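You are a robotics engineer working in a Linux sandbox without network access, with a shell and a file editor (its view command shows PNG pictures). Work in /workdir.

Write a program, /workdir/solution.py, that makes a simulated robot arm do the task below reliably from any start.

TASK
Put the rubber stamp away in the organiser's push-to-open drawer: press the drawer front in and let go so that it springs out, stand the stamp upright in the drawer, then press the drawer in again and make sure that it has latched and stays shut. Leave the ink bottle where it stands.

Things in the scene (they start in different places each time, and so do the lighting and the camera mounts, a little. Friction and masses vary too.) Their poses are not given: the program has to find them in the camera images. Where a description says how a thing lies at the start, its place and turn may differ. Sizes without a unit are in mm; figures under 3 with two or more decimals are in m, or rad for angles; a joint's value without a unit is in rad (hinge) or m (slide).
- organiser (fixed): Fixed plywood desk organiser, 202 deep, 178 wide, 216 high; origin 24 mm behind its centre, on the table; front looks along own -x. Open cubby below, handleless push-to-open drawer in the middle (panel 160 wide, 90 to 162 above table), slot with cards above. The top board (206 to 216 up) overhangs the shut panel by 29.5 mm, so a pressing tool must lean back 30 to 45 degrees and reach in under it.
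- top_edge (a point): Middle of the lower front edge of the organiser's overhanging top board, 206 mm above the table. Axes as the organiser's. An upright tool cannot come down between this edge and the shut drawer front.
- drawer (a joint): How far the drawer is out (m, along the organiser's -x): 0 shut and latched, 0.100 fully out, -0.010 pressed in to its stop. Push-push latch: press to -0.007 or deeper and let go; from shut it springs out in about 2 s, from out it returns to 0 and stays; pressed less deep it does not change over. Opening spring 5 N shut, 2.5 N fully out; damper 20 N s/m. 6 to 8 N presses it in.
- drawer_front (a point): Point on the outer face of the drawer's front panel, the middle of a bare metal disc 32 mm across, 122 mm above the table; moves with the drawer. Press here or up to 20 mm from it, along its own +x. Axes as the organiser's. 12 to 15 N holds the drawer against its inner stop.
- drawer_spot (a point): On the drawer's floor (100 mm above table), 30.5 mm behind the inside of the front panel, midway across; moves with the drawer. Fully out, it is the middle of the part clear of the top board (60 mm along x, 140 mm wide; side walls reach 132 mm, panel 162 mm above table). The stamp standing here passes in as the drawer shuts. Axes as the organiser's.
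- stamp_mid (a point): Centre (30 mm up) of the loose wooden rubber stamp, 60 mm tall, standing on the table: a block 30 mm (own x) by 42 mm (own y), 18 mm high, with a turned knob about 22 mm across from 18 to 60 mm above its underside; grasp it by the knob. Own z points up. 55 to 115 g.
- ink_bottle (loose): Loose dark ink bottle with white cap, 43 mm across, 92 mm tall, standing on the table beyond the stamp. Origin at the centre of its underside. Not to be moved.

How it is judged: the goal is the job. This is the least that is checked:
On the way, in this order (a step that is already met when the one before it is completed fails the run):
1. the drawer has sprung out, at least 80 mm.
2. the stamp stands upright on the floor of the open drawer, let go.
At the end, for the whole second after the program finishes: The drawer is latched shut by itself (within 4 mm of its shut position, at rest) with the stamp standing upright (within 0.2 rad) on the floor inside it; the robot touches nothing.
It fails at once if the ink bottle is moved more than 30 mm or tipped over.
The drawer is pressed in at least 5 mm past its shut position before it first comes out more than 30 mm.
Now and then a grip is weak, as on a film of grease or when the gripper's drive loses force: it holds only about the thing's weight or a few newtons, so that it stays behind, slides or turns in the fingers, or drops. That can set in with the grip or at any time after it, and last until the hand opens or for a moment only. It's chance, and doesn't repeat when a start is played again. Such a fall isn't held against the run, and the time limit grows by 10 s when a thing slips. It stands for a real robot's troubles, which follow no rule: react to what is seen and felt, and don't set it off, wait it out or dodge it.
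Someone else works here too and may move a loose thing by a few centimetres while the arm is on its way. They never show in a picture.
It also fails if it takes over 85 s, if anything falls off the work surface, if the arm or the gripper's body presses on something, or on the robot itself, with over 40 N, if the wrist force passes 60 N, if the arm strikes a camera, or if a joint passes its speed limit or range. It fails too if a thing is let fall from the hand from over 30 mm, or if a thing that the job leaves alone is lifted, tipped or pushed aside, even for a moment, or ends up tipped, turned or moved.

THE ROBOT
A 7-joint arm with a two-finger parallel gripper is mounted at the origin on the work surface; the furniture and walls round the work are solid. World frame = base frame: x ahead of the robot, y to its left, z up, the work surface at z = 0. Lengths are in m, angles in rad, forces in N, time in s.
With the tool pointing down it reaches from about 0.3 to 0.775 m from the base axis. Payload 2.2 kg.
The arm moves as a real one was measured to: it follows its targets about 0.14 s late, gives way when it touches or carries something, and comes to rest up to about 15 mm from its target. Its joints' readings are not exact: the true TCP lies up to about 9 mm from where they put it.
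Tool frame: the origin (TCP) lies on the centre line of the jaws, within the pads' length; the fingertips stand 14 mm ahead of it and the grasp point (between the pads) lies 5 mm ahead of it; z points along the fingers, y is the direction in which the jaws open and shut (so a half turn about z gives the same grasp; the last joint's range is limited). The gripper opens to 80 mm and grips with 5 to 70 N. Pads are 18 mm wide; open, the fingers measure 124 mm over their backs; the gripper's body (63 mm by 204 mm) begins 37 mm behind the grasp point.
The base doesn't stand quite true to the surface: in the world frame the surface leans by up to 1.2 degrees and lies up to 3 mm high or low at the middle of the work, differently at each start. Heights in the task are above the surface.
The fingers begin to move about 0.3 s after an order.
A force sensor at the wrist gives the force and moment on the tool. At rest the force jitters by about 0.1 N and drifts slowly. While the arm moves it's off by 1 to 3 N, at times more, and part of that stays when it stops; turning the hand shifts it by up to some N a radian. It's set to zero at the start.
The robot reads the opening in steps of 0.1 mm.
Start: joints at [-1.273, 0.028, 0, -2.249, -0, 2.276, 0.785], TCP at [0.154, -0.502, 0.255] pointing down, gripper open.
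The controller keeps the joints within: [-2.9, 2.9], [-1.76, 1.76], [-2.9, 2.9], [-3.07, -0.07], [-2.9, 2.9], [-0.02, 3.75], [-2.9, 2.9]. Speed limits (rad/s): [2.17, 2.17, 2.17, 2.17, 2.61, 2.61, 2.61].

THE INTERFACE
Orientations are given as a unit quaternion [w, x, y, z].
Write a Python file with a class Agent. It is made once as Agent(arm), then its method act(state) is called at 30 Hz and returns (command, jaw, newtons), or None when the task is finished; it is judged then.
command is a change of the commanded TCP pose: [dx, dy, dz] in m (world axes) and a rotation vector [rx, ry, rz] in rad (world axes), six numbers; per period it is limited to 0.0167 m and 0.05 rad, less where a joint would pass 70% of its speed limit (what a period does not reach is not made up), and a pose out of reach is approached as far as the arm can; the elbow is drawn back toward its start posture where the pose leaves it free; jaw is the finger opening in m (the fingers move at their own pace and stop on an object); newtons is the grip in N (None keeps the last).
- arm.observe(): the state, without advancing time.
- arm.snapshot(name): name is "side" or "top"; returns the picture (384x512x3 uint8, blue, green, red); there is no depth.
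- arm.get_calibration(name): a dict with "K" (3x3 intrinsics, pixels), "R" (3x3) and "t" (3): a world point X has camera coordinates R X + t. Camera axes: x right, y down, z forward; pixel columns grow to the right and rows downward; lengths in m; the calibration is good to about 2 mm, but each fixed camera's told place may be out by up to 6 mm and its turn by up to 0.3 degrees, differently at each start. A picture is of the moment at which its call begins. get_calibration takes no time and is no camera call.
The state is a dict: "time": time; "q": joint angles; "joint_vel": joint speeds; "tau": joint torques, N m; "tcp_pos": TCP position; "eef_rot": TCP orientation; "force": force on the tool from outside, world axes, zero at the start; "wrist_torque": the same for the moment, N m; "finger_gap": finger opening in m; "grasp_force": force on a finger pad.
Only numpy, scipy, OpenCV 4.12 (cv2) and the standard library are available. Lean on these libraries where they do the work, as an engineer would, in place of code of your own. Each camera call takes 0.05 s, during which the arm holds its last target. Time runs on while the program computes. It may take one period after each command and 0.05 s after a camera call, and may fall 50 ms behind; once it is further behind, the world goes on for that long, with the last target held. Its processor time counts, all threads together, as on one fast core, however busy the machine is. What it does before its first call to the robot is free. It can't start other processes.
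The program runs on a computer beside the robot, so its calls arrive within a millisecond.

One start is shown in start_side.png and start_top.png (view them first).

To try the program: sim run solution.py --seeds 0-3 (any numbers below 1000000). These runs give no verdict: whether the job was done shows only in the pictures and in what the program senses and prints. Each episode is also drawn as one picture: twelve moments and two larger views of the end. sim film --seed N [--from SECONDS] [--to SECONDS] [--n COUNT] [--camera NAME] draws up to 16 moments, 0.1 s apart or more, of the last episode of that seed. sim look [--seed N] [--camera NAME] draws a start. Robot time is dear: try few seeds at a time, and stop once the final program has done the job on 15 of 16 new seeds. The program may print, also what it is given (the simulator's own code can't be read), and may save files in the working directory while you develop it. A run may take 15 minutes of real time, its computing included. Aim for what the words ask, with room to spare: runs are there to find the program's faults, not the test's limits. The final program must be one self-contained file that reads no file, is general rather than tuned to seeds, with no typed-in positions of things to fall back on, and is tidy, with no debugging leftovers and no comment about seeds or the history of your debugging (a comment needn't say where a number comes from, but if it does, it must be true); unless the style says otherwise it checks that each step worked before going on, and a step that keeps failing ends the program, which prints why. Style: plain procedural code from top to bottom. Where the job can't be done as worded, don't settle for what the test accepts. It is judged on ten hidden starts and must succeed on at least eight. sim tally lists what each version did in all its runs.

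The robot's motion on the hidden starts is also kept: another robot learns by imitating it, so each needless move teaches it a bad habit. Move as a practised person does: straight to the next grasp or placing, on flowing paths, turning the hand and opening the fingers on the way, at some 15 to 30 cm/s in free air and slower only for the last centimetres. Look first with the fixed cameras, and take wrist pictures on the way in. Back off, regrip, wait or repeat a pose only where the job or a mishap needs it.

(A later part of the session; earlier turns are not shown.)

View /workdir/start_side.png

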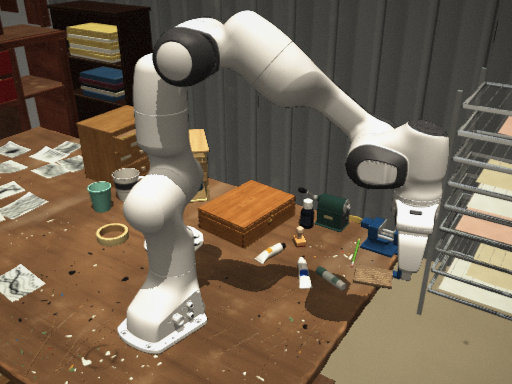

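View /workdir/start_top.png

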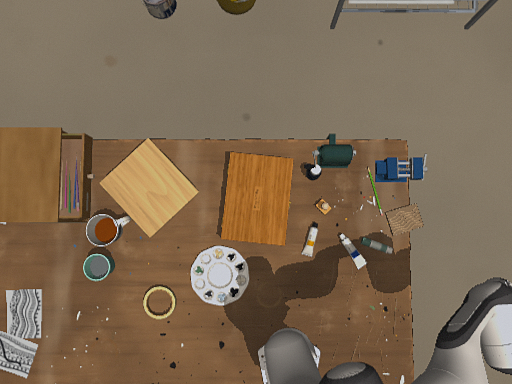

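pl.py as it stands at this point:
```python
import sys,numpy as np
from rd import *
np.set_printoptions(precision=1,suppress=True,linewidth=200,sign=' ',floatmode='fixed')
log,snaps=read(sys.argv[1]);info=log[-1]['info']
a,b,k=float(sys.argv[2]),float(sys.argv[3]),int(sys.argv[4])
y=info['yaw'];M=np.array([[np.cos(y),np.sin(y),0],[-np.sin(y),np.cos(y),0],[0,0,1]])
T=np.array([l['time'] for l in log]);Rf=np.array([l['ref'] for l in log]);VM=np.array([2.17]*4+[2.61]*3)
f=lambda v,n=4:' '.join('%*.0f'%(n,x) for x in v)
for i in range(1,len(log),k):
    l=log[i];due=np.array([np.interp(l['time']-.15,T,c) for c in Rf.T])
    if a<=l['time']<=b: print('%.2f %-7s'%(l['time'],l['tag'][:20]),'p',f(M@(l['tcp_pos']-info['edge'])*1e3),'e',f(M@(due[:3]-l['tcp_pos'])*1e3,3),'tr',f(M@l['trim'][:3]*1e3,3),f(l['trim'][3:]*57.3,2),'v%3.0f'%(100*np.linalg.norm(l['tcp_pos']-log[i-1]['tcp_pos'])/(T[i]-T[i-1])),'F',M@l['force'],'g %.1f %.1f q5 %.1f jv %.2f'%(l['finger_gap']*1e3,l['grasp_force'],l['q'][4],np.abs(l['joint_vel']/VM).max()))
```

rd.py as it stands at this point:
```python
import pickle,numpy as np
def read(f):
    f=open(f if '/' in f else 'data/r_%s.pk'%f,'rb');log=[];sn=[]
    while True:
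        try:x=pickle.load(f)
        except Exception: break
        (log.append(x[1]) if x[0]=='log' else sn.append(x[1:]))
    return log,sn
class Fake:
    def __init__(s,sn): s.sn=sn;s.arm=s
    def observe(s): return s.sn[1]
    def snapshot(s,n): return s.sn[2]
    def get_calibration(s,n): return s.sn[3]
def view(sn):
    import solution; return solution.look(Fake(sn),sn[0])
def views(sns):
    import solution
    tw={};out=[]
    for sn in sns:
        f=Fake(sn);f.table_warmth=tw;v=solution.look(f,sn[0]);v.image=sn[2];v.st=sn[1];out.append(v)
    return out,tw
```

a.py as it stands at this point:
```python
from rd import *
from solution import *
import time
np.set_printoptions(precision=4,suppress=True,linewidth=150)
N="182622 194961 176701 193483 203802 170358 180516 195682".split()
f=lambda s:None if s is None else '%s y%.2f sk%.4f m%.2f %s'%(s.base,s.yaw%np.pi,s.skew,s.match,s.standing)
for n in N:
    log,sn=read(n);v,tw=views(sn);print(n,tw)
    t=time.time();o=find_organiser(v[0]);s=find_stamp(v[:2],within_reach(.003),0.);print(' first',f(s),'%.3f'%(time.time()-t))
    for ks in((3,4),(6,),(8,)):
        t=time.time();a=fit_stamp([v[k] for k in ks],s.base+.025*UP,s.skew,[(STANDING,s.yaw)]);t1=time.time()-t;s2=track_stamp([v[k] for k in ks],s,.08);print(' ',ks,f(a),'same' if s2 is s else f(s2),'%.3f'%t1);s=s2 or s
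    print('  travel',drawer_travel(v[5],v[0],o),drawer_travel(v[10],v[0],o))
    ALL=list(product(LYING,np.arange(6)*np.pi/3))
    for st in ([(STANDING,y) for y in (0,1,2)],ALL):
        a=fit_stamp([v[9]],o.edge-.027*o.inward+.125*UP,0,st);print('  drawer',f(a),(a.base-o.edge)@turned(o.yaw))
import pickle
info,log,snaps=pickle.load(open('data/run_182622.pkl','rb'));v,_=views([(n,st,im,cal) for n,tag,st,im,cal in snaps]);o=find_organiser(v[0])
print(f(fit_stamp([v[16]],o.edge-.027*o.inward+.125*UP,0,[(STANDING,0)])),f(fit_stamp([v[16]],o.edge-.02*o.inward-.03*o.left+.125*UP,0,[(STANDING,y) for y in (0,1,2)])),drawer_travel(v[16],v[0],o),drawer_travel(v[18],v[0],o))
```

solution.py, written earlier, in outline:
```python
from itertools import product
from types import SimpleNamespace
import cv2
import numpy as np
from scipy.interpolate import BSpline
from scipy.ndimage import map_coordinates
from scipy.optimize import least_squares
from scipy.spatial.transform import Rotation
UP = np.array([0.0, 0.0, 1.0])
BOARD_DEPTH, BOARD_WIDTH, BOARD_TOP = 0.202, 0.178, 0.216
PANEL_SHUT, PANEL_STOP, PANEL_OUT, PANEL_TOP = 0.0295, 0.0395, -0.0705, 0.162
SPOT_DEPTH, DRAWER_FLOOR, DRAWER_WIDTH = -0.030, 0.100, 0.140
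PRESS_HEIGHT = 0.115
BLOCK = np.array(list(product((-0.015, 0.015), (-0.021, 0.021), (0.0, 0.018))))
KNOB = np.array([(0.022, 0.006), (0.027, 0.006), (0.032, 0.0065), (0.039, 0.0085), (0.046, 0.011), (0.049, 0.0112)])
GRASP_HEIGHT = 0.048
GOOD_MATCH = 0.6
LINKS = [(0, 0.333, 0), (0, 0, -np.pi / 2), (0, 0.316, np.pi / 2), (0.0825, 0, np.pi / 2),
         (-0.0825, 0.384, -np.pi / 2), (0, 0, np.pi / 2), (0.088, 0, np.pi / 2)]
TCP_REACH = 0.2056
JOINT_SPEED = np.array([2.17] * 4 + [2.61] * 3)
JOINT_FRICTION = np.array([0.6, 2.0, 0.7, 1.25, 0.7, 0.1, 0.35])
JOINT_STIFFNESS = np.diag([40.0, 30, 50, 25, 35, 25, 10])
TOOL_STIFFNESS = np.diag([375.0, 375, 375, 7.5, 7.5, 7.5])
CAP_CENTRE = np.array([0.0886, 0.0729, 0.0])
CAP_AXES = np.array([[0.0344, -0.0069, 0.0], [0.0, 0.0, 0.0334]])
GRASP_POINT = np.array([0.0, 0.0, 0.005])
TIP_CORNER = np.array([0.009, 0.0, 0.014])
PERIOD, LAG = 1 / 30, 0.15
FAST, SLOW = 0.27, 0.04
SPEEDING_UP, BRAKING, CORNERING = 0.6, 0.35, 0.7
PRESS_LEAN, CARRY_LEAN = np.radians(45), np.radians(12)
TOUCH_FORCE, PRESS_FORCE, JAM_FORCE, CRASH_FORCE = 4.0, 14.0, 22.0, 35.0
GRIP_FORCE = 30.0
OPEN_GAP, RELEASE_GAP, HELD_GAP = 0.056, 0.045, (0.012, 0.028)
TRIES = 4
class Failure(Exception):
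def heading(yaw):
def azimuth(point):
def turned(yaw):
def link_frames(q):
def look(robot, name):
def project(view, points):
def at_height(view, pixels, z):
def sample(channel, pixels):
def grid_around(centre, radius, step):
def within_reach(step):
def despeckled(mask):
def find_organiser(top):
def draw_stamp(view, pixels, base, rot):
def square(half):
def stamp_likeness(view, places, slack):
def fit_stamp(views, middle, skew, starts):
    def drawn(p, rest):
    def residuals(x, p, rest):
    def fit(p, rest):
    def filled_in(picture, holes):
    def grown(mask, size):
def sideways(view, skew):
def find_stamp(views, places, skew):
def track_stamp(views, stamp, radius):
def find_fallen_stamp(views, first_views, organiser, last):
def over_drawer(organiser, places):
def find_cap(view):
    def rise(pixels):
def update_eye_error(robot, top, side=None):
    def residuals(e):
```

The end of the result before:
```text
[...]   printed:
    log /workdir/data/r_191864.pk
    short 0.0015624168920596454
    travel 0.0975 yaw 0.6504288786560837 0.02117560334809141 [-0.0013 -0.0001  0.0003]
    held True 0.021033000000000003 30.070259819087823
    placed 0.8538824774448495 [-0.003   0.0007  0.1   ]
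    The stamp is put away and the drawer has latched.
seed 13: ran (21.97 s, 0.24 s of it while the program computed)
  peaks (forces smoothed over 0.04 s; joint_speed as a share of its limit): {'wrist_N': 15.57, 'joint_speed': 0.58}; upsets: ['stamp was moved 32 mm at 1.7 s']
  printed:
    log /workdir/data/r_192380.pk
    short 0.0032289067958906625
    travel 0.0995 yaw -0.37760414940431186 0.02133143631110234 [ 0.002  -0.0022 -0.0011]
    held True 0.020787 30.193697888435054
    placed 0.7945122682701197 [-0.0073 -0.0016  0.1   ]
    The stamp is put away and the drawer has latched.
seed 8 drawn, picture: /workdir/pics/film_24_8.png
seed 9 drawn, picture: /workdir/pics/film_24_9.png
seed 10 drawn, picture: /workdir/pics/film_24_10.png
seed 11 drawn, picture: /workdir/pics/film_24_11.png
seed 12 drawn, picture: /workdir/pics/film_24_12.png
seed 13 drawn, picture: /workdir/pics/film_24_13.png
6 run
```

```bash
cd /workdir; python3 pl.py 192380 5 30 3 | cut -c1-150; cat > a.py <<'E'
from rd import *
from solution import *
np.set_printoptions(precision=1,suppress=True,linewidth=150)
for n in "195175 193126 179629 178434 191864 192380".split():
    log,sn=read(n)
    i=next(i for i,l in enumerate(log) if l['grasp_force']>20);l=log[i]
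    e=(l['tcp_pos']-l['ref'][:3])@turned(l['ref'][3])*1e3
    er=lambda l:(Rotation.from_quat(l['eef_rot'],scalar_first=True)*tool_rot(l['ref']).inv()).as_rotvec()@turned(l['ref'][3])*57.3
    j=next(j for j in range(i,len(log)) if log[j]['jaw']>.04);m=log[j+6]
    print(n,'grasp',e,er(l),'place',(m['tcp_pos']-m['ref'][:3])@turned(m['ref'][3])*1e3,er(m),m['force']-log[j-10]['force'])
E
python3 a.py
```

```text
5.01 press_to_stop/follow p    9    1  116 e   4   1   3 tr   3  -0   5  0 -1  0 v  2 F [-6.9 -1.3 -0.1] g 0.5 2.9 q5 2.4 jv 0.09
5.11 press_to_stop/follow p   12    1  116 e   6   0   3 tr   3  -0   6  0 -1  0 v  3 F [-6.9 -1.4 -0.5] g 0.5 2.9 q5 2.4 jv 0.09
5.21 press_to_stop/follow p   15    1  116 e   6   0   3 tr   3   0   6  1 -1  0 v  4 F [-6.5 -1.2 -0.5] g 0.5 3.0 q5 2.4 jv 0.08
5.31 press_to_stop/follow p   19    1  116 e   7   0   3 tr   3   0   7  1 -1  0 v  3 F [-13.4  -0.3   3.3] g 0.5 7.2 q5 2.4 jv 0.08
5.41 press_to_stop/follow p   19    1  116 e  11   0   3 tr   3   0   7  1 -1  0 v  0 F [-14.6  -0.2   2.0] g 0.5 6.9 q5 2.4 jv 0.07
5.51 press_to_stop/wait p   19    2  116 e  15   0   3 tr   3   0   8  1 -1  0 v  0 F [-15.6  -0.0   2.6] g 0.5 7.5 q5 2.4 jv 0.07
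5.83 reach_over_stamp/fol p   19    1  116 e  15   1   3 tr   3   0   8  1 -1  0 v  0 F [-15.3   0.7   2.1] g 0.5 7.5 q5 2.4 jv 0.02
5.92 reach_over_stamp/fol p   18    1  116 e  15   1   3 tr   3   0   9  2 -1  0 v  1 F [-9.9 -0.2  0.7] g 0.5 4.8 q5 2.4 jv 0.07
6.03 reach_over_stamp/fol p   17    1  116 e  10   1   3 tr   3   1  10  2 -1  0 v  3 F [-3.9 -0.6 -2.6] g 0.5 2.1 q5 2.4 jv 0.09
6.12 reach_over_stamp/fol p   10    1  116 e   3   1   4 tr   3   1  10  2 -1  0 v  9 F [-2.1 -0.1 -4.0] g 0.5 1.3 q5 2.4 jv 0.15
6.22 reach_over_stamp/fol p   -2   -0  119 e  -3   2   5 tr   3   1  11  2 -1  0 v 14 F [-1.8 -1.4 -2.7] g 0.5 1.0 q5 2.4 jv 0.20
6.33 reach_over_stamp/fol p  -17   -2  129 e  -7   4   6 tr   2   2  12  2 -1  0 v 20 F [-1.5 -1.3 -3.3] g 0.5 0.4 q5 2.3 jv 0.30
6.42 reach_over_stamp/fol p  -33   -4  147 e  -7   6   5 tr   0   3  14  2 -1  0 v 27 F [-1.7 -2.5 -2.1] g 0.5 0.2 q5 2.2 jv 0.49
6.53 reach_over_stamp/fol p  -48   -7  170 e  -7   7  -1 tr  -1   4  14  2 -1  0 v 28 F [ 0.4 -3.1 -0.9] g 0.5 0.0 q5 2.1 jv 0.58
6.62 reach_over_stamp/fol p  -62  -10  191 e  -6   3 -10 tr  -2   5  13  1 -1  0 v 23 F [-0.3 -1.9  0.9] g 0.5 0.0 q5 2.0 jv 0.56
6.72 reach_over_stamp/fol p  -77  -14  202 e  -3  -1 -14 tr  -3   5  10  1 -1  0 v 17 F [-2.2 -2.7  0.3] g 1.6 0.0 q5 1.9 jv 0.51
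6.83 reach_over_stamp/fol p  -91  -19  204 e  -1  -4 -11 tr  -3   5   8  1 -0  0 v 15 F [-0.6 -1.0  0.6] g 9.7 0.0 q5 1.7 jv 0.53
6.92 reach_over_stamp/fol p -104  -28  203 e  -0  -5  -6 tr  -3   4   6  1 -0  0 v 16 F [-1.0 -0.4 -1.0] g 19.4 0.0 q5 1.6 jv 0.56
7.03 reach_over_stamp/fol p -115  -40  202 e  -1  -3  -3 tr  -3   3   5  1 -0 -0 v 16 F [-0.9 -2.9 -0.6] g 29.4 0.0 q5 1.5 jv 0.57
7.12 reach_over_stamp/fol p -126  -51  203 e  -2  -1  -1 tr  -4   3   5  1 -0 -0 v 16 F [-0.5 -1.1 -0.4] g 39.5 0.0 q5 1.3 jv 0.56
7.22 reach_over_stamp/fol p -137  -62  205 e  -2  -1  -1 tr  -4   2   5  1 -0 -0 v 17 F [ 0.2 -0.6 -0.2] g 49.4 0.0 q5 1.2 jv 0.55
7.33 reach_over_stamp/fol p -151  -74  207 e  -3  -2  -2 tr  -5   2   4  0 -0 -0 v 19 F [-0.8 -1.3 -0.4] g 55.1 0.0 q5 1.1 jv 0.48
7.42 reach_over_stamp/fol p -168  -87  208 e  -2  -3  -2 tr  -5   1   4  0 -0 -0 v 22 F [-0.7 -0.9  0.5] g 55.8 0.0 q5 0.9 jv 0.55
7.53 reach_over_stamp/fol p -186 -102  209 e  -1  -3  -3 tr  -5   1   3  0 -0 -0 v 24 F [-0.6 -1.3  1.3] g 56.0 0.0 q5 0.8 jv 0.56
7.62 reach_over_stamp/fol p -204 -119  209 e   1  -3  -3 tr  -5   0   3  0 -0 -0 v 25 F [-1.6 -0.6  0.2] g 56.0 0.0 q5 0.8 jv 0.52
7.72 reach_over_stamp/fol p -223 -135  208 e   2  -3  -3 tr  -5  -0   2  0  0 -1 v 24 F [-0.2 -0.5  0.7] g 56.0 0.0 q5 0.7 jv 0.47
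7.83 reach_over_stamp/fol p -240 -152  206 e   2  -3  -3 tr  -5  -1   2  0  0 -1 v 24 F [ 0.6 -0.8  0.1] g 56.0 0.0 q5 0.6 jv 0.42
7.92 reach_over_stamp/fol p -258 -168  203 e   2  -3  -2 tr  -4  -2   1  0  0 -1 v 24 F [-0.2 -1.5  0.1] g 56.0 0.0 q5 0.6 jv 0.36
8.03 reach_over_stamp/fol p -274 -185  199 e   1  -2  -1 tr  -4  -2   1  0  0 -1 v 24 F [-0.3 -1.1  0.2] g 56.0 0.0 q5 0.5 jv 0.32
8.12 reach_over_stamp/fol p -290 -202  195 e  -0  -1  -1 tr  -4  -3   1  0  0 -1 v 24 F [-0.5 -0.5 -0.0] g 56.0 0.0 q5 0.4 jv 0.30
8.28 reach_over_stamp/fol p -313 -226  186 e  -2  -2  -0 tr  -4  -3   1  0  0 -1 v 23 F [-1.2 -0.2 -0.3] g 56.0 0.0 q5 0.4 jv 0.22
8.38 reach_over_stamp/fol p -327 -239  180 e  -3  -3  -1 tr  -5  -3   1  0  0 -1 v 21 F [ 0.2  1.2 -0.3] g 56.0 0.0 q5 0.3 jv 0.22
8.53 pick_up/follow p -352 -261  168 e  -0  -2  -2 tr  -5  -4   0  0  0 -1 v 24 F [-1.2 -1.0 -0.3] g 56.0 0.0 q5 0.3 jv 0.20
8.62 pick_up/follow p -365 -273  159 e   1  -2  -4 tr  -5  -4  -0  0  0 -1 v 20 F [-0.0 -1.1  0.8] g 56.0 0.0 q5 0.2 jv 0.23
8.72 pick_up/follow p -377 -285  148 e   3   1  -2 tr  -5  -4  -1 -0  0 -1 v 19 F [-1.0 -1.1  0.8] g 56.0 0.0 q5 0.2 jv 0.25
8.82 pick_up/follow p -386 -294  136 e   3   1   0 tr  -4  -4  -1 -0 -0 -1 v 17 F [-0.8 -0.5 -0.2] g 56.0 0.0 q5 0.2 jv 0.24
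8.93 pick_up/follow p -391 -300  123 e   2   1  -0 tr  -4  -4  -1 -0 -0 -1 v 16 F [-1.1  0.1 -0.2] g 56.0 0.0 q5 0.2 jv 0.25
9.07 pick_up/follow p -394 -304  100 e   3   3  -3 tr  -3  -3  -1 -0 -0 -1 v 15 F [-0.4 -0.9  0.1] g 56.0 0.0 q5 0.2 jv 0.23
9.18 pick_up/follow p -393 -304   85 e   2   3  -2 tr  -3  -3  -2 -0 -0 -1 v 16 F [-0.6 -0.3  0.2] g 56.0 0.0 q5 0.2 jv 0.25
9.28 pick_up/follow p -392 -303   69 e   1   1   1 tr  -2  -2  -2 -0 -0 -1 v 16 F [-0.5 -0.2 -0.9] g 56.0 0.0 q5 0.2 jv 0.24
9.38 pick_up/follow p -391 -301   55 e   0  -0   5 tr  -2  -2  -1 -0 -0 -1 v 12 F [-0.7  0.2 -1.0] g 56.0 0.0 q5 0.2 jv 0.18
9.47 pick_up/follow p -391 -302   47 e  -0   0   8 tr  -2  -2   0 -0 -0 -1 v  7 F [-0.1 -0.4 -0.7] g 56.0 0.0 q5 0.2 jv 0.10
9.57 pick_up/wait p -391 -303   43 e  -0   2   7 tr  -2  -2   2 -0 -0 -0 v  3 F [-0.2 -0.5 -0.5] g 56.0 0.0 q5 0.2 jv 0.04
9.68 pick_up/wait p -391 -304   42 e  -0   2   6 tr  -2  -2   3 -0 -0 -0 v  1 F [-0.4 -0.5  0.2] g 56.0 0.0 q5 0.2 jv 0.01
9.78 pick_up/wait p -390 -304   43 e  -1   3   5 tr  -2  -1   4 -0 -0 -0 v  0 F [-0.2 -0.7  0.1] g 56.0 0.0 q5 0.2 jv 0.01
9.88 pick_up/wait p -390 -304   43 e  -1   3   5 tr  -3  -1   5 -0 -1 -0 v  0 F [-0.3 -0.7  0.2] g 54.9 0.0 q5 0.2 jv 0.01
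9.97 pick_up/wait p -390 -305   43 e  -1   3   5 tr  -3   0   6 -0 -1 -0 v  0 F [-0.2 -0.6  0.1] g 46.7 0.0 q5 0.1 jv 0.01
10.07 pick_up/wait p -390 -305   43 e  -1   3   5 tr  -3   1   7 -0 -1 -0 v  0 F [-0.3 -0.5  0.1] g 37.0 0.0 q5 0.1 jv 0.01
10.18 pick_up/wait p -391 -305   43 e  -1   3   5 tr  -3   1   8 -0 -1 -0 v  0 F [ 0.1 -0.4  0.3] g 27.1 0.2 q5 0.1 jv 0.01
10.28 stand_in_drawer/foll p -390 -305   43 e  -1   3   5 tr  -3   2   9 -0 -1 -0 v  0 F [-0.4 -0.4 -0.4] g 20.3 30.0 q5 0.1 jv 0.01
10.38 stand_in_drawer/foll p -390 -305   44 e  -1   4   4 tr  -3   3  10 -0 -1 -0 v  3 F [-0.6 -0.8 -1.7] g 20.3 30.0 q5 0.1 jv 0.05
10.47 stand_in_drawer/foll p -391 -305   51 e  -0   3   3 tr  -3   3  11 -0 -1 -0 v  8 F [-0.5 -0.6 -1.2] g 20.3 30.0 q5 0.1 jv 0.15
10.57 stand_in_drawer/foll p -392 -303   62 e   1   1   2 tr  -3   4  11 -0 -0 -0 v 14 F [-0.6 -0.3 -1.5] g 20.3 30.0 q5 0.1 jv 0.25
10.68 stand_in_drawer/foll p -392 -302   80 e   1   1   1 tr  -3   4  11 -0 -0 -0 v 19 F [-0.8 -0.1 -1.2] g 20.3 30.0 q5 0.1 jv 0.32
10.78 stand_in_drawer/foll p -390 -302  102 e   1   2   1 tr  -3   4  12 -0 -0 -0 v 24 F [-0.8 -0.8 -3.0] g 20.3 30.0 q5 0.1 jv 0.38
10.88 stand_in_drawer/foll p -384 -300  128 e   2   4   0 tr  -3   5  12 -0 -0 -0 v 27 F [-1.5 -1.3 -0.2] g 20.3 30.0 q5 0.1 jv 0.40
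10.97 stand_in_drawer/foll p -373 -294  153 e   2   3  -5 tr  -2   5  11 -0 -0 -0 v 28 F [-1.6 -0.9 -0.3] g 20.3 30.0 q5 0.1 jv 0.37
11.07 stand_in_drawer/foll p -357 -282  172 e   2   1  -8 tr  -2   6  10 -0 -0 -0 v 27 F [-0.9  0.3  0.7] g 20.3 30.0 q5 0.1 jv 0.29
11.18 stand_in_drawer/foll p -339 -269  184 e   2  -2  -8 tr  -1   5   8 -0 -0  0 v 26 F [-0.3 -1.8 -0.3] g 20.3 30.0 q5 0.1 jv 0.20
11.28 stand_in_drawer/foll p -319 -256  192 e   2  -4  -7 tr  -1   5   7 -0 -0  0 v 24 F [ 0.3 -1.2  0.9] g 20.3 30.0 q5 0.2 jv 0.20
11.38 stand_in_drawer/foll p -300 -244  196 e   2  -4  -4 tr  -0   4   6 -0 -0  0 v 22 F [-0.8 -2.1 -1.0] g 20.3 30.0 q5 0.2 jv 0.19
11.47 stand_in_drawer/foll p -281 -234  200 e   3  -3  -2 tr   0   3   5  0 -0  0 v 22 F [-0.8 -1.0 -1.2] g 20.3 30.0 q5 0.2 jv 0.19
11.57 stand_in_drawer/foll p -261 -224  205 e   3  -1  -1 tr   1   3   5  0 -0  0 v 23 F [-0.2 -1.1 -0.5] g 20.3 30.0 q5 0.2 jv 0.19
11.68 stand_in_drawer/foll p -240 -213  210 e   2  -0  -1 tr   1   3   5  0 -0  0 v 24 F [-1.2 -1.7 -1.6] g 20.3 30.0 q5 0.2 jv 0.19
11.78 stand_in_drawer/foll p -220 -201  215 e   1  -1  -1 tr   1   3   5  0 -0  0 v 24 F [ 0.4 -0.1 -0.8] g 20.3 30.0 q5 0.2 jv 0.18
11.88 stand_in_drawer/foll p -200 -188  219 e   2  -1  -1 tr   2   2   4  0 -0  1 v 24 F [-0.2 -1.4 -1.8] g 20.3 30.0 q5 0.2 jv 0.17
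11.97 stand_in_drawer/foll p -180 -176  222 e   2  -1  -1 tr   2   2   4  0 -0  1 v 24 F [-0.8 -2.3 -2.1] g 20.3 30.0 q5 0.2 jv 0.17
12.07 stand_in_drawer/foll p -160 -164  224 e   1  -0   1 tr   2   2   4  0 -0  1 v 24 F [-0.8 -1.4 -1.4] g 20.3 30.0 q5 0.2 jv 0.16
12.18 stand_in_drawer/foll p -140 -151  227 e   1   0   2 tr   2   2   4  0 -0  1 v 24 F [ 0.9 -1.8 -0.5] g 20.3 30.0 q5 0.2 jv 0.16
12.28 stand_in_drawer/foll p -120 -137  229 e  -0   1   2 tr   2   2   5  0 -0  1 v 25 F [-0.5 -1.6 -1.0] g 20.3 30.0 q5 0.2 jv 0.15
12.38 stand_in_drawer/foll p -101 -121  232 e  -1   0   2 tr   2   2   5  0 -0  1 v 25 F [-0.9 -2.1 -1.2] g 20.3 30.0 q5 0.2 jv 0.15
12.47 stand_in_drawer/foll p  -82 -105  236 e  -1  -0   1 tr   2   2   6  0 -0  1 v 25 F [ 1.2 -1.9 -0.2] g 20.3 30.0 q5 0.2 jv 0.15
12.57 stand_in_drawer/foll p  -65  -87  238 e  -1   0   1 tr   2   2   6 -0 -0  1 v 25 F [ 0.7 -2.5 -0.5] g 20.3 30.0 q5 0.2 jv 0.15
12.68 stand_in_drawer/foll p  -50  -68  240 e  -2   1   1 tr   2   2   6 -0 -0  1 v 23 F [ 0.7 -2.1 -0.4] g 20.3 30.0 q5 0.2 jv 0.15
12.78 stand_in_drawer/foll p  -40  -49  240 e  -3   0   1 tr   1   3   6 -0 -1  1 v 21 F [ 1.9 -1.3 -0.7] g 20.3 30.0 q5 0.2 jv 0.14
12.88 stand_in_drawer/foll p  -34  -31  238 e  -3  -1   1 tr   0   2   6 -0 -1  0 v 18 F [ 0.8 -1.3 -0.5] g 20.3 30.0 q5 0.2 jv 0.14
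12.97 stand_in_drawer/foll p  -31  -17  234 e  -4  -2  -1 tr  -0   2   6 -0 -1  0 v 13 F [ 1.4 -0.2  0.1] g 20.3 30.0 q5 0.2 jv 0.11
13.07 stand_in_drawer/foll p  -31   -9  226 e  -2  -4  -3 tr  -1   1   6 -0 -1  0 v 12 F [ 0.0 -1.5  1.0] g 20.3 30.0 q5 0.1 jv 0.15
13.18 stand_in_drawer/foll p  -33   -6  213 e   1  -4  -6 tr  -1   1   5 -0 -1  0 v 15 F [-0.5 -1.2 -0.4] g 20.3 30.0 q5 0.1 jv 0.18
13.28 stand_in_drawer/foll p  -35   -6  197 e   3  -3  -5 tr  -0  -0   4 -0 -1  0 v 17 F [ 0.1 -0.9 -0.9] g 20.3 30.0 q5 0.1 jv 0.19
13.38 stand_in_drawer/foll p  -36   -9  181 e   3  -1  -0 tr   0  -0   4 -0 -1  0 v 15 F [ 0.2 -1.4 -0.5] g 20.3 30.0 q5 0.1 jv 0.18
13.47 stand_in_drawer/foll p  -36  -10  168 e   3   1   4 tr   1  -0   4  0 -1  0 v 11 F [-0.6 -1.9 -2.2] g 20.3 30.0 q5 0.1 jv 0.12
13.57 stand_in_drawer/foll p  -36  -11  161 e   3   1   7 tr   2  -0   4  0 -1  0 v  6 F [-0.2 -1.9 -1.9] g 20.3 30.0 q5 0.1 jv 0.06
13.68 stand_in_drawer/foll p  -35  -10  157 e   3   1   7 tr   2   0   4  0 -1  0 v  3 F [ 0.1 -2.0 -1.1] g 20.3 30.0 q5 0.1 jv 0.05
13.78 stand_in_drawer/foll p  -34   -9  155 e   2  -0   5 tr   3   0   4  0 -1  0 v  2 F [ 0.3 -1.8 -0.7] g 20.3 30.0 q5 0.1 jv 0.05
13.88 stand_in_drawer/foll p  -34   -9  153 e   2  -1   3 tr   3  -0   4  0 -1  0 v  3 F [-0.0 -1.7 -0.3] g 20.3 30.0 q5 0.1 jv 0.04
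13.97 stand_in_drawer/foll p  -34   -9  149 e   2  -0   2 tr   3  -0   4  0 -1  0 v  4 F [-0.1 -1.8 -0.4] g 20.3 30.0 q5 0.1 jv 0.05
14.07 stand_in_drawer/foll p  -34   -9  145 e   2   0   2 tr   4  -0   4  0 -1  0 v  4 F [ 0.0 -1.5 -0.3] g 20.3 30.0 q5 0.1 jv 0.05
14.18 stand_in_drawer/wait p  -33   -9  144 e   1  -0  -0 tr   4  -0   4  0 -1  0 v  2 F [-2.2 -1.1  5.1] g 20.2 30.0 q5 0.1 jv 0.04
14.28 stand_in_drawer/wait p  -33   -9  144 e   0  -0  -4 tr   4  -0   4  0 -0  0 v  0 F [-2.7 -0.6  6.2] g 20.2 30.0 q5 0.1 jv 0.03
14.38 stand_in_drawer/wait p  -33   -9  144 e   0  -0  -4 tr   4  -0   4  0 -0  0 v  0 F [-2.6 -0.7  6.4] g 20.2 30.0 q5 0.1 jv 0.02
14.47 stand_in_drawer/wait p  -33   -9  144 e   0  -0  -4 tr   4  -0   4  0 -0  0 v  0 F [ 0.0 -1.6  0.5] g 21.4 0.1 q5 0.1 jv 0.02
14.57 stand_in_drawer/wait p  -33   -9  141 e   1  -0  -1 tr   4  -0   4  0 -0  0 v  3 F [ 0.3 -1.9 -0.4] g 29.5 0.0 q5 0.1 jv 0.03
14.68 stand_in_drawer/foll p  -34   -9  139 e   2  -0   1 tr   5  -0   4  0 -0  0 v  3 F [ 0.3 -1.8 -0.6] g 39.2 0.0 q5 0.1 jv 0.03
14.78 stand_in_drawer/foll p  -34  -10  138 e   2   0   2 tr   5  -0   4  0 -0  0 v  1 F [-0.1 -1.7 -0.5] g 44.3 0.0 q5 0.1 jv 0.01
14.88 stand_in_drawer/foll p  -32  -10  142 e   0   1   4 tr   5  -0   5  0 -0  0 v  5 F [-0.2 -1.6 -1.3] g 44.9 0.0 q5 0.1 jv 0.06
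14.97 stand_in_drawer/foll p  -32  -11  150 e  -1   2   6 tr   5   0   6  0 -0  0 v 11 F [ 0.7 -2.3 -1.4] g 45.0 0.0 q5 0.1 jv 0.15
15.07 stand_in_drawer/foll p  -33  -12  166 e  -2   2   7 tr   5   1   7  0 -0  0 v 18 F [-0.8 -1.8 -0.6] g 45.0 0.0 q5 0.1 jv 0.24
15.18 stand_in_drawer/foll p  -35  -12  187 e  -7   3   3 tr   4   1   8  0 -0  0 v 21 F [ 0.6 -1.3  0.3] g 45.0 0.0 q5 0.1 jv 0.28
15.28 stand_in_drawer/foll p  -41  -12  205 e -11   3  -5 tr   2   2   8  0 -0  0 v 18 F [ 1.6 -2.3  1.6] g 45.0 0.0 q5 0.2 jv 0.28
15.38 stand_in_drawer/foll p  -57  -10  213 e -11   3  -8 tr  -1   2   6  0 -0  0 v 19 F [ 1.3 -1.3  1.7] g 45.0 0.0 q5 0.2 jv 0.30
15.47 stand_in_drawer/foll p  -77   -6  213 e -10   2  -6 tr  -3   3   5 -0 -0  0 v 21 F [ 1.0 -1.8  0.3] g 41.6 0.0 q5 0.3 jv 0.37
15.57 stand_in_drawer/foll p  -96   -3  207 e  -5   1  -5 tr  -4   3   4 -0 -0  0 v 21 F [-1.4 -1.2  1.0] g 32.6 0.0 q5 0.4 jv 0.50
15.68 stand_in_drawer/foll p -112    0  196 e   1  -0  -4 tr  -4   3   3 -0 -0  0 v 19 F [-1.3 -1.5 -0.0] g 22.6 0.0 q5 0.6 jv 0.57
15.78 stand_in_drawer/foll p -122    3  185 e   6  -2  -2 tr  -3   3   2 -0 -0  0 v 12 F [-1.4 -2.0 -0.4] g 12.7 0.0 q5 0.7 jv 0.56
15.88 stand_in_drawer/foll p -124    4  178 e   6  -3  -1 tr  -2   2   2 -0 -0  0 v  7 F [-0.8 -1.4 -0.4] g 3.1 0.0 q5 0.9 jv 0.56
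15.97 stand_in_drawer/foll p -123    4  171 e   4  -2   0 tr  -1   2   2 -0 -0  0 v  6 F [-0.1 -1.5 -0.3] g 0.5 0.0 q5 1.0 jv 0.56
16.07 stand_in_drawer/foll p -122    3  165 e   2  -2   1 tr  -0   2   2 -0 -0  0 v  6 F [-0.0 -1.8 -0.2] g 0.5 0.0 q5 1.2 jv 0.58
16.18 stand_in_drawer/foll p -121    3  160 e   1  -1   1 tr  -0   1   2 -0 -0  0 v  6 F [-0.2 -2.3 -0.5] g 0.5 0.0 q5 1.3 jv 0.58
16.27 stand_in_drawer/foll p -121    2  154 e   1  -1   1 tr  -0   1   3 -0 -0  0 v  6 F [-0.4 -2.0 -0.7] g 0.5 0.0 q5 1.5 jv 0.58
16.38 stand_in_drawer/foll p -122    2  149 e   1   0   0 tr   0   1   3 -0 -0  0 v  6 F [-0.2 -2.0  0.1] g 0.5 0.0 q5 1.6 jv 0.55
16.48 stand_in_drawer/foll p -122    3  143 e   2  -0  -0 tr   0   1   3  0 -0  0 v  7 F [-0.5 -1.5 -0.3] g 0.5 0.0 q5 1.7 jv 0.54
16.57 stand_in_drawer/foll p -121    4  136 e   1  -2  -1 tr   1   1   3  0 -0  0 v  8 F [-0.9 -2.0  0.0] g 0.5 0.0 q5 1.9 jv 0.54
16.68 stand_in_drawer/foll p -117    4  128 e   1  -2  -2 tr   1   0   2  0 -0  0 v  8 F [-0.4 -1.4 -0.0] g 0.5 0.0 q5 2.0 jv 0.41
16.82 shut_drawer/follow p -109    1  120 e   1   1   2 tr   1   0   3  0 -0  0 v  7 F [-0.7 -2.3 -1.0] g 0.5 0.0 q5 2.1 jv 0.11
16.93 shut_drawer/follow p -102    1  118 e   1   1   4 tr   1   1   3  0 -0  0 v  8 F [-0.2 -2.7 -0.1] g 0.5 0.0 q5 2.1 jv 0.11
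17.02 shut_drawer/follow p  -93    1  119 e   0   1   3 tr   1   1   4  0 -0  0 v  9 F [ 0.2 -1.5 -0.9] g 0.5 0.0 q5 2.1 jv 0.10
17.12 shut_drawer/follow p  -88    1  119 e   3   1   2 tr   1   1   4  1 -0  0 v  5 F [-4.8 -1.7  0.4] g 0.5 1.9 q5 2.2 jv 0.09
17.23 shut_drawer/follow p  -82    1  119 e   6   1   2 tr   1   1   5  1 -1  0 v  6 F [-4.8 -1.4 -0.2] g 0.5 2.1 q5 2.2 jv 0.09
17.32 shut_drawer/follow p  -75    1  119 e   8   1   2 tr   1   1   5  1 -1  0 v  7 F [-4.6 -1.7 -0.4] g 0.5 2.3 q5 2.2 jv 0.09
17.43 shut_drawer/follow p  -68    1  118 e   9   1   2 tr   1   2   6  1 -1  0 v  8 F [-5.5 -1.6 -0.6] g 0.5 2.4 q5 2.2 jv 0.08
17.52 shut_drawer/follow p  -60    1  118 e  10   1   2 tr   1   2   6  1 -1  0 v  8 F [-6.2 -1.6 -1.0] g 0.5 2.6 q5 2.2 jv 0.08
17.62 shut_drawer/follow p  -52    1  118 e  10   1   2 tr   1   2   7  1 -1  0 v  8 F [-6.1 -2.0 -0.6] g 0.5 2.7 q5 2.3 jv 0.08
17.73 shut_drawer/follow p  -44    2  117 e  11   1   2 tr   1   2   7  1 -1  0 v  8 F [-6.4 -2.1 -1.1] g 0.5 2.9 q5 2.3 jv 0.08
17.82 shut_drawer/follow p  -36    2  117 e  12   0   2 tr   1   2   8  1 -1  0 v  8 F [-7.8 -1.3 -1.0] g 0.5 3.1 q5 2.3 jv 0.08
17.93 shut_drawer/follow p  -29    2  117 e  12   0   2 tr   1   2   8  1 -1  0 v  8 F [-7.8 -1.5 -1.5] g 0.5 3.3 q5 2.3 jv 0.08
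18.02 shut_drawer/follow p  -21    2  117 e  13   0   3 tr   1   2   9  2 -1  0 v  8 F [-7.7 -1.4 -1.2] g 0.5 3.5 q5 2.3 jv 0.08
18.12 shut_drawer/follow p  -13    2  116 e  14   0   3 tr   1   2   9  2 -1  0 v  8 F [-7.8 -1.8 -1.3] g 0.5 3.6 q5 2.4 jv 0.08
18.23 shut_drawer/press_to p   -6    2  116 e  14   0   3 tr   1   2  10  2 -1  0 v  6 F [-7.8 -1.2 -1.3] g 0.5 3.5 q5 2.4 jv 0.06
18.32 shut_drawer/press_to p   -1    2  116 e  12   0   3 tr   1   2  10  2 -1  0 v  4 F [-7.4 -1.1 -2.3] g 0.5 3.5 q5 2.4 jv 0.06
18.43 shut_drawer/press_to p    3    2  116 e  12   0   3 tr   1   2  11  2 -1  0 v  4 F [-7.3 -1.6 -2.5] g 0.5 3.6 q5 2.4 jv 0.05
18.52 shut_drawer/press_to p    7    2  116 e  12   0   3 tr   1   2  11  2 -1  0 v  4 F [-8.0 -1.9 -2.9] g 0.5 3.7 q5 2.4 jv 0.05
18.62 shut_drawer/press_to p   11    2  116 e  12   0   3 tr   1   2  12  2 -1  0 v  5 F [-6.9 -2.0 -3.7] g 0.5 3.0 q5 2.4 jv 0.06
18.73 shut_drawer/press_to p   16    2  116 e  12   0   3 tr   1   3  12  2 -1  0 v  5 F [-7.4 -2.1 -3.1] g 0.5 3.3 q5 2.4 jv 0.06
18.82 shut_drawer/press_to p   19    2  116 e  13   0   3 tr   1   3  13  2 -1  0 v  1 F [-15.1  -0.6   2.7] g 0.5 7.3 q5 2.3 jv 0.05
18.93 shut_drawer/follow p   18    2  116 e  17   0   3 tr   1   3  13  2 -1  0 v  0 F [-12.1  -1.7  -1.2] g 0.5 5.9 q5 2.3 jv 0.01
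19.02 shut_drawer/follow p   18    2  116 e  17   0   3 tr   1   3  14  2 -1  0 v  1 F [-9.6 -0.9 -1.9] g 0.5 4.4 q5 2.3 jv 0.03
19.12 shut_drawer/follow p   17    2  116 e  13   0   2 tr   1   3  14  2 -1  0 v  1 F [-4.1 -1.8 -4.8] g 0.5 2.1 q5 2.3 jv 0.05
19.23 shut_drawer/follow p   14    2  116 e   8   0   2 tr   1   3  15  2 -1  0 v  5 F [-3.5 -2.1 -4.2] g 0.5 1.7 q5 2.3 jv 0.08
19.32 shut_drawer/follow p    7    2  117 e   6   0   1 tr   1   3  15  2 -1  0 v  7 F [-3.7 -1.4 -3.6] g 0.5 1.5 q5 2.4 jv 0.11
19.43 shut_drawer/follow p    3    1  122 e   2   1  -3 tr   1   3  15  2 -1  0 v  7 F [-0.2 -1.5 -1.3] g 0.5 0.0 q5 2.4 jv 0.11
19.52 shut_drawer/follow p   -1    1  127 e  -1   1  -9 tr   1   3  13  2 -1  0 v  7 F [-0.8 -1.9 -0.4] g 0.5 0.0 q5 2.4 jv 0.10
19.62 shut_drawer/follow p   -9    1  129 e  -2   1 -10 tr   1   3  11  2 -1  0 v  8 F [-0.3 -1.7 -0.3] g 0.5 0.0 q5 2.4 jv 0.11
19.73 shut_drawer/follow p  -18    2  127 e  -1  -0  -8 tr   0   3  10  2 -1  0 v 10 F [-1.0 -1.9 -1.1] g 0.5 0.0 q5 2.4 jv 0.11
19.82 shut_drawer/follow p  -27    3  127 e  -2  -1  -2 tr   0   3   9  1 -1  0 v 11 F [-0.5 -1.5 -1.8] g 0.5 0.0 q5 2.4 jv 0.13
19.93 shut_drawer/follow p  -40    2  133 e  -4  -0   4 tr  -1   3   9  1 -1  0 v 15 F [-0.7 -1.5 -2.1] g 0.5 0.0 q5 2.3 jv 0.23
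20.02 shut_drawer/follow p  -52    1  146 e  -5   1   5 tr  -2   3  10  1 -1  0 v 19 F [-0.8 -1.0 -1.9] g 0.5 0.0 q5 2.3 jv 0.32
20.12 shut_drawer/follow p  -62    2  164 e  -4   0   0 tr  -3   3  11  1 -1  0 v 20 F [-2.7 -0.8 -0.8] g 0.5 0.0 q5 2.2 jv 0.33
20.23 shut_drawer/follow p  -71    4  179 e  -3  -2  -6 tr  -3   3  10  1 -1  0 v 17 F [-1.4 -1.5  0.7] g 0.5 0.0 q5 2.1 jv 0.27
20.32 shut_drawer/wait p  -78    6  190 e   0  -4  -9 tr  -3   2   8  1 -1  0 v 10 F [-1.7 -1.5  0.1] g 0.5 0.0 q5 2.1 jv 0.17
20.43 shut_drawer/wait p  -83    7  194 e   3  -5  -9 tr  -3   1   7  1 -0  0 v  4 F [-1.3 -2.3 -0.3] g 0.5 0.0 q5 2.1 jv 0.06
20.52 shut_drawer/wait p  -85    6  193 e   5  -4  -8 tr  -2   0   5  1 -0  0 v  2 F [-0.5 -2.2 -0.8] g 0.5 0.0 q5 2.1 jv 0.07
20.62         p  -86    6  193 e   5  -4  -8 tr  -2  -0   4  0 -0  0 v  1 F [-0.6 -2.0 -1.0] g 0.5 0.0 q5 2.1 jv 0.07
195175 grasp [ 4.4  2.6 -4.5] [-0.1 -0.2 -0.6] place [0.6 0.6 1.7] [-0.2 -0.2  0.3] [-3.2 -0.7  6. ]
193126 grasp [ 0.  -3.9 -6.1] [-0.1 -0.5  0.5] place [ 1.5 -0.8  6.2] [-0.2 -0.3 -0.5] [-2.  -1.8  7.4]
179629 grasp [ 3.3 -0.1 -4.4] [ 0.2 -0.  -0.1] place [-1.   0.4  1.6] [-0.2 -0.2  0.1] [-3.3 -1.   7.4]
178434 grasp [ 3.1 -2.7 -5.1] [ 0.1 -0.3  0.2] place [-0.6  0.6  3. ] [-0.4 -0.2 -0. ] [-2.9 -1.3  7.5]
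191864 grasp [ 3.1 -2.9 -5. ] [ 0.1 -0.4  0.3] place [0.1 0.4 3.1] [-0.2 -0.4 -0. ] [-2.4 -0.9  7.4]
192380 grasp [ 3.2 -0.6 -5.8] [0.  0.1 0.3] place [-0.4  0.2  3.9] [-0.3 -0.3  0. ] [-3.  -0.9  7.3]
```

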